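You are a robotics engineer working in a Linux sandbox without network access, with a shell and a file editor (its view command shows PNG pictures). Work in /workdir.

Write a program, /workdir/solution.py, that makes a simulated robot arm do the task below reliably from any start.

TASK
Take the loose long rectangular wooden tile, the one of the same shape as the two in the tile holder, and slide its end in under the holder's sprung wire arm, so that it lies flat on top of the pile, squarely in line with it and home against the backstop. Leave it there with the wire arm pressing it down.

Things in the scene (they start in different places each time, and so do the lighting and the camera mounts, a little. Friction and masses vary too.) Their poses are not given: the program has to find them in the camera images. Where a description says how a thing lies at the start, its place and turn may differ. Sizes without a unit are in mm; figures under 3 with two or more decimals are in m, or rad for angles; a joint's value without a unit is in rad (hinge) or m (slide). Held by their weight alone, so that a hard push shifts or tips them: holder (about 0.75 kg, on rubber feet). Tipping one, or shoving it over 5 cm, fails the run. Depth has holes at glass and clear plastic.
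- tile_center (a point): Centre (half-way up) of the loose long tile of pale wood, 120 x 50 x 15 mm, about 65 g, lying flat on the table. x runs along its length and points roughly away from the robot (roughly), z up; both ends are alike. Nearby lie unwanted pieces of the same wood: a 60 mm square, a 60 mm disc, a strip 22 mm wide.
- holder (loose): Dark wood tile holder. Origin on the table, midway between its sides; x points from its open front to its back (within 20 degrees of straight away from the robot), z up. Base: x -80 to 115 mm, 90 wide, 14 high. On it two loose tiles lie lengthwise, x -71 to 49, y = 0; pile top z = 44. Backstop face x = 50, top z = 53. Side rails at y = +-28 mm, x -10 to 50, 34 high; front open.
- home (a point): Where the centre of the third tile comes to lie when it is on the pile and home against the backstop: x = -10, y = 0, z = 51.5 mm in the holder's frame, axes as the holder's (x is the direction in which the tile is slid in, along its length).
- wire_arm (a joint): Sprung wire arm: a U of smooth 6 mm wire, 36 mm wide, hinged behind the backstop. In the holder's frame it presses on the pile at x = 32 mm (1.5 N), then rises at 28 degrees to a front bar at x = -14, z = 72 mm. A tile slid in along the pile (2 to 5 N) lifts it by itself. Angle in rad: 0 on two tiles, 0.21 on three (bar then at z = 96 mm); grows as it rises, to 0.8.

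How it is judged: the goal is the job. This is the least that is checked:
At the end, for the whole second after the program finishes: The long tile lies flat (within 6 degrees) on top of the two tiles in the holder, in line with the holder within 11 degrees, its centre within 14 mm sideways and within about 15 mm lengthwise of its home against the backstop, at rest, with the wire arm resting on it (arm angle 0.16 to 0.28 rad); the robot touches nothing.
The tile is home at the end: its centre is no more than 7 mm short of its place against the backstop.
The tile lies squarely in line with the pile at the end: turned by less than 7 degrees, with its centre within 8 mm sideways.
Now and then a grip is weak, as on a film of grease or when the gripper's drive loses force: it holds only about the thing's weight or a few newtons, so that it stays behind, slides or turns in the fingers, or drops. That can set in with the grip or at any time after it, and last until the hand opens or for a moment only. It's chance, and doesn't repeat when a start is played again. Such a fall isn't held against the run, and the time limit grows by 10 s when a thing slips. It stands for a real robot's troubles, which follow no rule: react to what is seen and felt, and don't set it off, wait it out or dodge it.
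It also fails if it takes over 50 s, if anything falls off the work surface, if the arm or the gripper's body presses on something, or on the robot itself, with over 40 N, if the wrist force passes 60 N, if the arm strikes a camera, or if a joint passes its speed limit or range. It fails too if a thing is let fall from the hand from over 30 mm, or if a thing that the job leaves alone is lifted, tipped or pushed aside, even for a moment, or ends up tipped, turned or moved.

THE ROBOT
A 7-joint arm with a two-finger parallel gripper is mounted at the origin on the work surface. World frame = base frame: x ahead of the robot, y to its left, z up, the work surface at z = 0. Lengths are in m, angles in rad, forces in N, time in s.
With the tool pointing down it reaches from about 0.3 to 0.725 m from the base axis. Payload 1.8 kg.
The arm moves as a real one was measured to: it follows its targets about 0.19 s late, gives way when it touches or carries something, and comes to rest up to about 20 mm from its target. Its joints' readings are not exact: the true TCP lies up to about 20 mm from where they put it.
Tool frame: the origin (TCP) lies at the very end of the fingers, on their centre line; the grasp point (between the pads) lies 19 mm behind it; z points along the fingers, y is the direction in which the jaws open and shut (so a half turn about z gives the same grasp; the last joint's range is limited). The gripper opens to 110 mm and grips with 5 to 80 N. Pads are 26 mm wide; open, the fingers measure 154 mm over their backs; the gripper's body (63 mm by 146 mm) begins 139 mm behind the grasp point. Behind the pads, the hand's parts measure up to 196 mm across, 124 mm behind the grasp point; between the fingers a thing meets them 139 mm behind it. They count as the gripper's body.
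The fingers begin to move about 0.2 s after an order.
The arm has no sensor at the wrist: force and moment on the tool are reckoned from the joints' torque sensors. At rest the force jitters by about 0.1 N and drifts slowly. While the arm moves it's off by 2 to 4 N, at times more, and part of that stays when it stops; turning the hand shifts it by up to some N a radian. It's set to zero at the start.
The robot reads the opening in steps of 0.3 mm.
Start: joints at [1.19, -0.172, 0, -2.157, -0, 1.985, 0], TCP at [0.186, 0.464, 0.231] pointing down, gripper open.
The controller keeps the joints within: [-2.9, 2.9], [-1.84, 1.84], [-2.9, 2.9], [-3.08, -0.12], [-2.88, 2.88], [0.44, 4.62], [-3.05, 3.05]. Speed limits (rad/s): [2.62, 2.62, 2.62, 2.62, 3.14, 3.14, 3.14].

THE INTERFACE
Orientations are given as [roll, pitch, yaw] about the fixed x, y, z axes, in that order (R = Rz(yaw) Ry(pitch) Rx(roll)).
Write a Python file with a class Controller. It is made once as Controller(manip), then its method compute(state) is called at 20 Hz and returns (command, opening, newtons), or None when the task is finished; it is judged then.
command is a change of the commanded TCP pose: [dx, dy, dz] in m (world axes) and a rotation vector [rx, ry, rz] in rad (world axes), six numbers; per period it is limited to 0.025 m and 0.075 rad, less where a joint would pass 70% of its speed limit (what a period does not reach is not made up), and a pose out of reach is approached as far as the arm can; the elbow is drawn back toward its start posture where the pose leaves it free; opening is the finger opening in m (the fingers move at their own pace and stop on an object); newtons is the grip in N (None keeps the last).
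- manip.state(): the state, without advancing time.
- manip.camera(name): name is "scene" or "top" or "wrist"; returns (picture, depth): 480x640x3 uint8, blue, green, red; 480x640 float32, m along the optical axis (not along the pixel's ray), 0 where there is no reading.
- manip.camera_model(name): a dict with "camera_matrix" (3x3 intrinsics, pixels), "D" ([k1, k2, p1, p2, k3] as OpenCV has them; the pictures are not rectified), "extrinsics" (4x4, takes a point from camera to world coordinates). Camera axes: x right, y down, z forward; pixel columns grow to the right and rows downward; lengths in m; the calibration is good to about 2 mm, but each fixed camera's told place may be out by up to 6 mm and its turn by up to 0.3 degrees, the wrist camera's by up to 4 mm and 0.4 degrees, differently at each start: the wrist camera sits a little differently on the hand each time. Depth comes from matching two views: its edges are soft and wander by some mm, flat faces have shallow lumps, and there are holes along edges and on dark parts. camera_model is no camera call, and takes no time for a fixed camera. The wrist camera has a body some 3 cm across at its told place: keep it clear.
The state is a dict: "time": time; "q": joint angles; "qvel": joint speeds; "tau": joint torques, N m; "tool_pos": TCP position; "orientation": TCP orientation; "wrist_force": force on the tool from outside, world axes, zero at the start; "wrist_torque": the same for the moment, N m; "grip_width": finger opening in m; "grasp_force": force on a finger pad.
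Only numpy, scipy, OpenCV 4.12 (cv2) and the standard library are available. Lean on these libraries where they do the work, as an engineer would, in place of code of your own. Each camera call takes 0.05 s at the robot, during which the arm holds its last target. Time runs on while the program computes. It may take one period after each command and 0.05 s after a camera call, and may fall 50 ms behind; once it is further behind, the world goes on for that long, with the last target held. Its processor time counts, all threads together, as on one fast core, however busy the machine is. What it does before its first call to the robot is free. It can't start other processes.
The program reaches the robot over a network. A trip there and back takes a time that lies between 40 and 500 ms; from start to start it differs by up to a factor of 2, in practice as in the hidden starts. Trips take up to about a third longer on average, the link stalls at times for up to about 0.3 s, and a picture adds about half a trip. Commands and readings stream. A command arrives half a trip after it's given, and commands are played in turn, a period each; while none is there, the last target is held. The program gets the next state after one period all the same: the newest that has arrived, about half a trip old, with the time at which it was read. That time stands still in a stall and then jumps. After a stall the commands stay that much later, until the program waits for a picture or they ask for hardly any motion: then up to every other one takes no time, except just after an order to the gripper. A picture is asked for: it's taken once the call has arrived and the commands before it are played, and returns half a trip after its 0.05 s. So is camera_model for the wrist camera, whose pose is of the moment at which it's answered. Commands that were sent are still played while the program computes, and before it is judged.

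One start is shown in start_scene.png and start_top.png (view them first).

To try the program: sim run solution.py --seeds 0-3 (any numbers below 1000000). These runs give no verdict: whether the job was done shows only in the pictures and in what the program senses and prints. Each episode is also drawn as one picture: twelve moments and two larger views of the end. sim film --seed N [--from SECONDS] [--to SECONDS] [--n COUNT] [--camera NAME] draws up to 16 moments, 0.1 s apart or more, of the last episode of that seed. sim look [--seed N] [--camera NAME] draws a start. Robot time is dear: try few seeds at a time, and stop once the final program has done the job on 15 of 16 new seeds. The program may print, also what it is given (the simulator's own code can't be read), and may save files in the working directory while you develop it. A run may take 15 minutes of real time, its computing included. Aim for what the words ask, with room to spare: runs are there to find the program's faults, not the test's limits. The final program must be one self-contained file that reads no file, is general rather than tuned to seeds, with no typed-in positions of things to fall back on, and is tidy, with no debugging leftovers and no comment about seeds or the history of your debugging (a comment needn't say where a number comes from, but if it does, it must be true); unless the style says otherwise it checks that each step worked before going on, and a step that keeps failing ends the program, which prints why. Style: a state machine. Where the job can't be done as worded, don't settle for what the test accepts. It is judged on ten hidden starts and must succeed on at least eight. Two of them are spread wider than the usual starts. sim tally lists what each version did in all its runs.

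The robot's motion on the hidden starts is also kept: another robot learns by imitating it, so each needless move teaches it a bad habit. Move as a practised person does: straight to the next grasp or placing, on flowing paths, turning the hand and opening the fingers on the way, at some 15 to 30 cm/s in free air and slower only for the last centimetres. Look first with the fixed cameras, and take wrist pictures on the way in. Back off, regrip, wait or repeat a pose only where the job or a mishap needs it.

View /workdir/start_scene.png

View /workdir/start_top.png

```bash
cd /workdir; ls -la; sim --help; sim run --help; sim film --help; sim look --help; nproc; python3 -V
```

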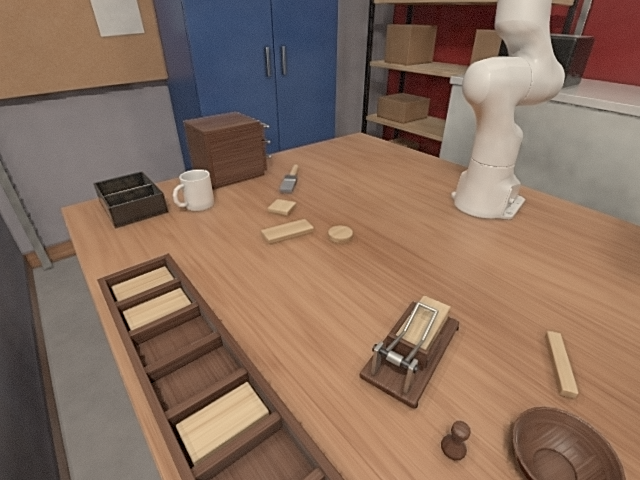

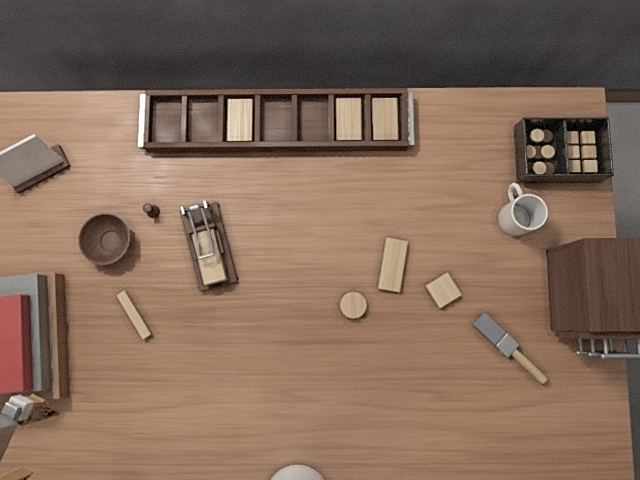

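```text
total 884
drwxr-xr-x  3 agent agent   4096 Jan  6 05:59 .
drwxr-xr-x 23 root  root    4096 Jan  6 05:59 ..
drwxr-xr-x  2 agent agent   4096 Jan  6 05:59 pics
-rw-r--r--  1 agent agent 444076 Jan  1  1970 start_scene.png
-rw-r--r--  1 agent agent 443893 Jan  1  1970 start_top.png
usage: sim [-h] {run,look,film,tally} ...

positional arguments:
  {run,look,film,tally}

options:
  -h, --help            show this help message and exit
usage: sim run [-h] [--seeds SEEDS] [--film] program

positional arguments:
  program

options:
  -h, --help     show this help message and exit
  --seeds SEEDS
  --film
usage: sim film [-h] [--seed SEED] [--from START] [--to STOP] [--n N]
                [--camera CAMERA]

options:
  -h, --help       show this help message and exit
  --seed SEED
  --from START
  --to STOP
  --n N
  --camera CAMERA
usage: sim look [-h] [--seed SEED] [--camera CAMERA]

options:
  -h, --help       show this help message and exit
  --seed SEED
  --camera CAMERA
4
Python 3.13.15
```

```bash
cd /workdir; mkdir -p data; cat > grab.py <<'E'
import numpy as np, pickle, time, os
class Controller:
    def __init__(s, m):
        s.m=m; d={}
        st=m.state(); print(st)
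        for n in ("top","scene","wrist"):
            d[n]=m.camera(n)+(m.camera_model(n),)
            print(n, m.state()["time"], d[n][2])
        d['state']=m.state()
        k=len(os.listdir('/workdir/data'))
        pickle.dump(d,open('/workdir/data/s%d_%d.pkl'%(k,os.getpid()),'wb'))
    def compute(s,st):
        return None
E
sim run grab.py --seeds 0-5; ls data pics
```

```text
seed 0: ran (2.39 s)
  peaks (forces smoothed over 0.04 s; joint_speed as a share of its limit): {'wrist_N': 0.04, 'joint_speed': 0.0}
  printed:
    {'time': 0.0, 'q': array([ 1.18998255e+00, -1.70708560e-01,  3.37874614e-05, -2.15866974e+00,
           -1.68503959e-07,  1.98529173e+00,  3.32073034e-05]), 'qvel': array([-0.00247874, -0.00109582, -0.0020521 , -0.0004085 ,  0.00105333,
            0.00378335,  0.00037811]), 'tau': array([-1.65581272e-02, -2.72805602e+01, -1.95582949e-01,  2.54201067e+01,
            7.58910024e-01,  2.68816329e+00,  6.97859703e-02]), 'tool_pos': array([0.18551979, 0.46342933, 0.22972791]), 'orientation': array([3.14158667e+00, 2.66945122e-03, 1.18998269e+00]), 'wrist_force': array([0., 0., 0.]), 'wrist_torque': array([-0.00244455, -0.00158122, -0.00367698]), 'grasp_force': 0.0, 'grip_width': 0.11063300000000001}
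    top 0.2083 {'camera_matrix': array([[522.27309214,   0.        , 319.13948053],
           [  0.        , 522.27309214, 249.22689491],
           [  0.        ,   0.        ,   1.        ]]), 'D': array([-0.01623447,  0.        ,  0.        ,  0.        ,  0.        ]), 'extrinsics': array([[-0.00732691, -0.99081677,  0.13501274,  0.3851463 ],
           [-0.99997142,  0.0070084 , -0.00283422, -0.06198006],
           [ 0.00186197, -0.13502965, -0.99083981,  1.20675616],
           [ 0.        ,  0.        ,  0.        ,  1.        ]])}
    scene 0.55 {'camera_matrix': array([[352.88834684,   0.        , 319.86124046],
           [  0.        , 352.88834684, 239.92323263],
           [  0.        ,   0.        ,   1.        ]]), 'D': array([-0.04029723,  0.        ,  0.        ,  0.        ,  0.        ]), 'extrinsics': array([[-0.78953789,  0.35246096, -0.50239545,  0.888584  ],
           [ 0.61364388,  0.46465289, -0.63838772,  0.40908064],
           [ 0.00843275, -0.81232319, -0.58314657,  0.47940326],
           [ 0.        ,  0.        ,  0.        ,  1.        ]])}
    wrist 1.0 {'camera_matrix': array([[348.3578067 ,   0.        , 320.59976321],
           [  0.        , 348.3578067 , 235.8918305 ],
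           [  0.        ,   0.        ,   1.        ]]), 'D': array([-0.0081332,  0.       ,  0.       ,  0.       ,  0.       ]), 'extrinsics': array([[ 9.28137032e-01, -3.60464198e-01, -9.28827840e-02,
             2.29121339e-01],
           [-3.72238290e-01, -8.99147659e-01, -2.30156778e-01,
             5.35476991e-01],
           [-5.52059324e-04,  2.48191558e-01, -9.68710816e-01,
             4.50783063e-01],
           [ 0.00000000e+00,  0.00000000e+00,  0.00000000e+00,
             1.00000000e+00]])}
seed 1: ran (2.13 s)
  peaks (forces smoothed over 0.04 s; joint_speed as a share of its limit): {'wrist_N': 0.04, 'joint_speed': 0.0}
  printed:
    {'time': 0.0, 'q': array([ 1.19000386e+00, -1.70689025e-01,  4.06072741e-06, -2.15869096e+00,
            5.85293886e-06,  1.98534811e+00, -8.92487098e-06]), 'qvel': array([-0.00212726, -0.00020318,  0.0025337 ,  0.00167086,  0.00135505,
            0.00195887,  0.00106673]), 'tau': array([-1.48695669e-02, -2.72679957e+01, -1.89542739e-01,  2.54350633e+01,
            7.70102315e-01,  2.69298894e+00,  6.95892441e-02]), 'tool_pos': array([0.18552459, 0.4634366 , 0.22971306]), 'orientation': array([-3.14158797e+00,  2.65382232e-03,  1.19001443e+00]), 'wrist_force': array([0., 0., 0.]), 'wrist_torque': array([ 0.00362848, -0.00830181,  0.00245617]), 'grasp_force': 0.0, 'grip_width': 0.11063300000000001}
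    top 0.1667 {'camera_matrix': array([[522.27309214,   0.        , 319.13948053],
           [  0.        , 522.27309214, 249.22689491],
           [  0.        ,   0.        ,   1.        ]]), 'D': array([-0.01623447,  0.        ,  0.        ,  0.        ,  0.        ]), 'extrinsics': array([[-1.99897855e-02, -9.89392929e-01,  1.43882037e-01,
             3.67640277e-01],
           [-9.99793404e-01,  2.03115634e-02,  7.67723027e-04,
            -5.14075144e-02],
           [-3.68204885e-03, -1.43836965e-01, -9.89594548e-01,
             1.22781556e+00],
           [ 0.00000000e+00,  0.00000000e+00,  0.00000000e+00,
             1.00000000e+00]])}
    scene 0.4167 {'camera_matrix': array([[352.88834684,   0.        , 319.86124046],
           [  0.        , 352.88834684, 239.92323263],
           [  0.        ,   0.        ,   1.        ]]), 'D': array([-0.04029723,  0.        ,  0.        ,  0.        ,  0.        ]), 'extrinsics': array([[-0.76524197,  0.360921  , -0.53304855,  0.89137742],
           [ 0.64371084,  0.43726348, -0.6280422 ,  0.38766688],
           [ 0.00640904, -0.82373338, -0.56694113,  0.44102869],
           [ 0.        ,  0.        ,  0.        ,  1.        ]])}
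    wrist 0.7667 {'camera_matrix': array([[348.3578067 ,   0.        , 320.59976321],
           [  0.        , 348.3578067 , 235.8918305 ],
           [  0.        ,   0.        ,   1.        ]]), 'D': array([-0.0081332,  0.       ,  0.       ,  0.       ,  0.       ]), 'extrinsics': array([[ 9.28137030e-01, -3.60464198e-01, -9.28828079e-02,
             2.29121304e-01],
           [-3.72238296e-01, -8.99147600e-01, -2.30156997e-01,
             5.35477004e-01],
           [-5.51996423e-04,  2.48191770e-01, -9.68710762e-01,
             4.50783416e-01],
           [ 0.00000000e+00,  0.00000000e+00,  0.00000000e+00,
             1.00000000e+00]])}
seed 2: ran (1.95 s)
  peaks (forces smoothed over 0.04 s; joint_speed as a share of its limit): {'wrist_N': 0.04, 'joint_speed': 0.0}
  printed:
    {'time': 0.0, 'q': array([ 1.19003255e+00, -1.70688295e-01,  1.77701676e-05, -2.15867173e+00,
           -1.73381065e-05,  1.98536521e+00,  5.28081354e-06]), 'qvel': array([ 0.00142321,  0.00075583,  0.00137897, -0.00216081,  0.00105833,
            0.00073244,  0.00032374]), 'tau': array([-1.67847954e-02, -2.72795285e+01, -2.08321366e-01,  2.54199696e+01,
            7.62352201e-01,  2.68901603e+00,  5.61954854e-02]), 'tool_pos': array([0.18551661, 0.46345501, 0.22972326]), 'orientation': array([3.14157377e+00, 2.61822121e-03, 1.19005176e+00]), 'wrist_force': array([0., 0., 0.]), 'wrist_torque': array([ 0.00091382,  0.00476747, -0.00259654]), 'grasp_force': 0.0, 'grip_width': 0.11063300000000001}
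    top 0.1333 {'camera_matrix': array([[522.27309214,   0.        , 319.13948053],
           [  0.        , 522.27309214, 249.22689491],
           [  0.        ,   0.        ,   1.        ]]), 'D': array([-0.01623447,  0.        ,  0.        ,  0.        ,  0.        ]), 'extrinsics': array([[ 0.0144891 , -0.99012719,  0.139421  ,  0.37906967],
           [-0.99953837, -0.01806634, -0.02442645, -0.03445221],
           [ 0.02670412, -0.13900272, -0.98993188,  1.23312496],
           [ 0.        ,  0.        ,  0.        ,  1.        ]])}
    scene 0.3083 {'camera_matrix': array([[352.88834684,   0.        , 319.86124046],
           [  0.        , 352.88834684, 239.92323263],
           [  0.        ,   0.        ,   1.        ]]), 'D': array([-0.04029723,  0.        ,  0.        ,  0.        ,  0.        ]), 'extrinsics': array([[-0.7855335 ,  0.36232803, -0.5016528 ,  0.90789232],
           [ 0.61844668,  0.43154306, -0.65673   ,  0.41523757],
           [-0.0214669 , -0.82612892, -0.56307209,  0.46517251],
           [ 0.        ,  0.        ,  0.        ,  1.        ]])}
    wrist 0.6083 {'camera_matrix': array([[348.3578067 ,   0.        , 320.59976321],
           [  0.        , 348.3578067 , 235.8918305 ],
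           [  0.        ,   0.        ,   1.        ]]), 'D': array([-0.0081332,  0.       ,  0.       ,  0.       ,  0.       ]), 'extrinsics': array([[ 9.28137058e-01, -3.60464134e-01, -9.28827751e-02,
             2.29116148e-01],
           [-3.72238226e-01, -8.99147616e-01, -2.30157049e-01,
             5.35479039e-01],
           [-5.51964643e-04,  2.48191806e-01, -9.68710753e-01,
             4.50781261e-01],
           [ 0.00000000e+00,  0.00000000e+00,  0.00000000e+00,
             1.00000000e+00]])}
seed 3: ran (2.37 s)
  peaks (forces smoothed over 0.04 s; joint_speed as a share of its limit): {'wrist_N': 0.04, 'joint_speed': 0.0}
  printed:
    {'time': 0.0, 'q': array([ 1.19001188e+00, -1.70692131e-01, -3.51989563e-06, -2.15867415e+00,
            3.45417025e-05,  1.98533688e+00,  1.20022820e-05]), 'qvel': array([ 1.68560808e-04,  1.23021587e-03, -5.35807499e-04, -1.60117196e-03,
           -1.06173456e-04, -1.32809475e-03,  1.02899416e-05]), 'tau': array([-4.02856069e-03, -2.72741630e+01, -2.01761583e-01,  2.54084951e+01,
            7.62025547e-01,  2.69630877e+00,  7.22115074e-02]), 'tool_pos': array([0.18551801, 0.46344312, 0.22972156]), 'orientation': array([-3.14156051e+00,  2.64514132e-03,  1.18998250e+00]), 'wrist_force': array([0., 0., 0.]), 'wrist_torque': array([-0.00241491, -0.00335717, -0.00513369]), 'grasp_force': 0.0, 'grip_width': 0.11063300000000001}
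    top 0.2167 {'camera_matrix': array([[522.27309214,   0.        , 319.13948053],
           [  0.        , 522.27309214, 249.22689491],
           [  0.        ,   0.        ,   1.        ]]), 'D': array([-0.01623447,  0.        ,  0.        ,  0.        ,  0.        ]), 'extrinsics': array([[ 0.02329737, -0.9937238 ,  0.10940856,  0.39209939],
           [-0.99970019, -0.02233207,  0.01004011, -0.05125046],
           [-0.00753378, -0.10960967, -0.99394616,  1.2340353 ],
           [ 0.        ,  0.        ,  0.        ,  1.        ]])}
    scene 0.5333 {'camera_matrix': array([[352.88834684,   0.        , 319.86124046],
           [  0.        , 352.88834684, 239.92323263],
           [  0.        ,   0.        ,   1.        ]]), 'D': array([-0.04029723,  0.        ,  0.        ,  0.        ,  0.        ]), 'extrinsics': array([[-0.77976902,  0.36319196, -0.50995282,  0.90711615],
           [ 0.62602765,  0.44316013, -0.64163734,  0.39979683],
           [-0.00704677, -0.81957348, -0.57293075,  0.4664474 ],
           [ 0.        ,  0.        ,  0.        ,  1.        ]])}
    wrist 0.9833 {'camera_matrix': array([[348.3578067 ,   0.        , 320.59976321],
           [  0.        , 348.3578067 , 235.8918305 ],
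           [  0.        ,   0.        ,   1.        ]]), 'D': array([-0.0081332,  0.       ,  0.       ,  0.       ,  0.       ]), 'extrinsics': array([[ 9.28137006e-01, -3.60464248e-01, -9.28828555e-02,
             2.29119538e-01],
           [-3.72238356e-01, -8.99147624e-01, -2.30156806e-01,
             5.35477753e-01],
           [-5.52098825e-04,  2.48191611e-01, -9.68710803e-01,
             4.50783713e-01],
           [ 0.00000000e+00,  0.00000000e+00,  0.00000000e+00,
             1.00000000e+00]])}
seed 4: ran (2.05 s)
  peaks (forces smoothed over 0.04 s; joint_speed as a share of its limit): {'wrist_N': 0.04, 'joint_speed': 0.0}
  printed:
    {'time': 0.0, 'q': array([ 1.19000888e+00, -1.70688128e-01,  1.17509580e-05, -2.15865706e+00,
            1.02993989e-05,  1.98533543e+00, -3.42541424e-05]), 'qvel': array([-7.70081716e-04, -1.16773802e-03, -1.16494549e-03,  1.58375905e-04,
            8.15685348e-04, -3.47090739e-04,  4.05788903e-06]), 'tau': array([-1.22758092e-02, -2.72896970e+01, -2.06353057e-01,  2.54222738e+01,
            7.56309804e-01,  2.70555693e+00,  5.31517387e-02]), 'tool_pos': array([0.18552143, 0.46344866, 0.2297275 ]), 'orientation': array([-3.14158514e+00,  2.63350492e-03,  1.19005057e+00]), 'wrist_force': array([0., 0., 0.]), 'wrist_torque': array([ 0.00953541, -0.00684873,  0.01023994]), 'grasp_force': 0.0, 'grip_width': 0.11063300000000001}
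    top 0.15 {'camera_matrix': array([[522.27309214,   0.        , 319.13948053],
           [  0.        , 522.27309214, 249.22689491],
           [  0.        ,   0.        ,   1.        ]]), 'D': array([-0.01623447,  0.        ,  0.        ,  0.        ,  0.        ]), 'extrinsics': array([[ 0.01192336, -0.9891985 ,  0.14609638,  0.36869635],
           [-0.99983138, -0.00975357,  0.0155591 , -0.06451042],
           [-0.01396608, -0.14625727, -0.989148  ,  1.23120442],
           [ 0.        ,  0.        ,  0.        ,  1.        ]])}
    scene 0.3667 {'camera_matrix': array([[352.88834684,   0.        , 319.86124046],
           [  0.        , 352.88834684, 239.92323263],
           [  0.        ,   0.        ,   1.        ]]), 'D': array([-0.04029723,  0.        ,  0.        ,  0.        ,  0.        ]), 'extrinsics': array([[-0.76190458,  0.36167703, -0.53729986,  0.90468749],
           [ 0.64765687,  0.41713607, -0.63760338,  0.42487971],
           [-0.00647935, -0.83377889, -0.55206049,  0.46608775],
           [ 0.        ,  0.        ,  0.        ,  1.        ]])}
    wrist 0.7 {'camera_matrix': array([[348.3578067 ,   0.        , 320.59976321],
           [  0.        , 348.3578067 , 235.8918305 ],
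           [  0.        ,   0.        ,   1.        ]]), 'D': array([-0.0081332,  0.       ,  0.       ,  0.       ,  0.       ]), 'extrinsics': array([[ 9.28136968e-01, -3.60464307e-01, -9.28830042e-02,
             2.29123174e-01],
           [-3.72238451e-01, -8.99147552e-01, -2.30156939e-01,
             5.35476199e-01],
           [-5.52164404e-04,  2.48191789e-01, -9.68710757e-01,
             4.50783696e-01],
           [ 0.00000000e+00,  0.00000000e+00,  0.00000000e+00,
             1.00000000e+00]])}
seed 5: ran (2.21 s)
  peaks (forces smoothed over 0.04 s; joint_speed as a share of its limit): {'wrist_N': 0.04, 'joint_speed': 0.0}
  printed:
    {'time': 0.0, 'q': array([ 1.19001348e+00, -1.70710730e-01,  6.20839753e-06, -2.15870666e+00,
            1.43486685e-05,  1.98530864e+00, -4.07102135e-05]), 'qvel': array([-0.00125407, -0.002231  ,  0.00066945, -0.00044597,  0.00095331,
           -0.00289712, -0.00138953]), 'tau': array([-7.03519089e-03, -2.72927487e+01, -1.94837500e-01,  2.54027117e+01,
            7.54042511e-01,  2.68589566e+00,  7.49133496e-02]), 'tool_pos': array([0.18551017, 0.46342272, 0.22971306]), 'orientation': array([-3.14158048e+00,  2.68728425e-03,  1.19005453e+00]), 'wrist_force': array([0., 0., 0.]), 'wrist_torque': array([-0.00080585,  0.00215701,  0.00345771]), 'grasp_force': 0.0, 'grip_width': 0.11063300000000001}
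    top 0.1167 {'camera_matrix': array([[522.27309214,   0.        , 319.13948053],
           [  0.        , 522.27309214, 249.22689491],
           [  0.        ,   0.        ,   1.        ]]), 'D': array([-0.01623447,  0.        ,  0.        ,  0.        ,  0.        ]), 'extrinsics': array([[-0.01612821, -0.99131043,  0.13055077,  0.37759356],
           [-0.99972871,  0.01379346, -0.01876844, -0.03956442],
           [ 0.0168046 , -0.13081805, -0.99126396,  1.21887728],
           [ 0.        ,  0.        ,  0.        ,  1.        ]])}
    scene 0.5167 {'camera_matrix': array([[352.88834684,   0.        , 319.86124046],
           [  0.        , 352.88834684, 239.92323263],
           [  0.        ,   0.        ,   1.        ]]), 'D': array([-0.04029723,  0.        ,  0.        ,  0.        ,  0.        ]), 'extrinsics': array([[-0.80510872,  0.32147197, -0.49845333,  0.89491566],
           [ 0.59277998,  0.46486323, -0.65765802,  0.3968758 ],
           [ 0.02029401, -0.82495936, -0.56482759,  0.46527694],
           [ 0.        ,  0.        ,  0.        ,  1.        ]])}
    wrist 0.8583 {'camera_matrix': array([[348.3578067 ,   0.        , 320.59976321],
           [  0.        , 348.3578067 , 235.8918305 ],
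           [  0.        ,   0.        ,   1.        ]]), 'D': array([-0.0081332,  0.       ,  0.       ,  0.       ,  0.       ]), 'extrinsics': array([[ 9.28137004e-01, -3.60464253e-01, -9.28828471e-02,
             2.29116044e-01],
           [-3.72238360e-01, -8.99147549e-01, -2.30157094e-01,
             5.35479085e-01],
           [-5.51979327e-04,  2.48191874e-01, -9.68710735e-01,
             4.50781133e-01],
           [ 0.00000000e+00,  0.00000000e+00,  0.00000000e+00,
             1.00000000e+00]])}
6 run
data:
s0_876.pkl
s1_875.pkl
s2_878.pkl
s3_877.pkl
s4_1443.pkl
s5_1446.pkl

pics:
```

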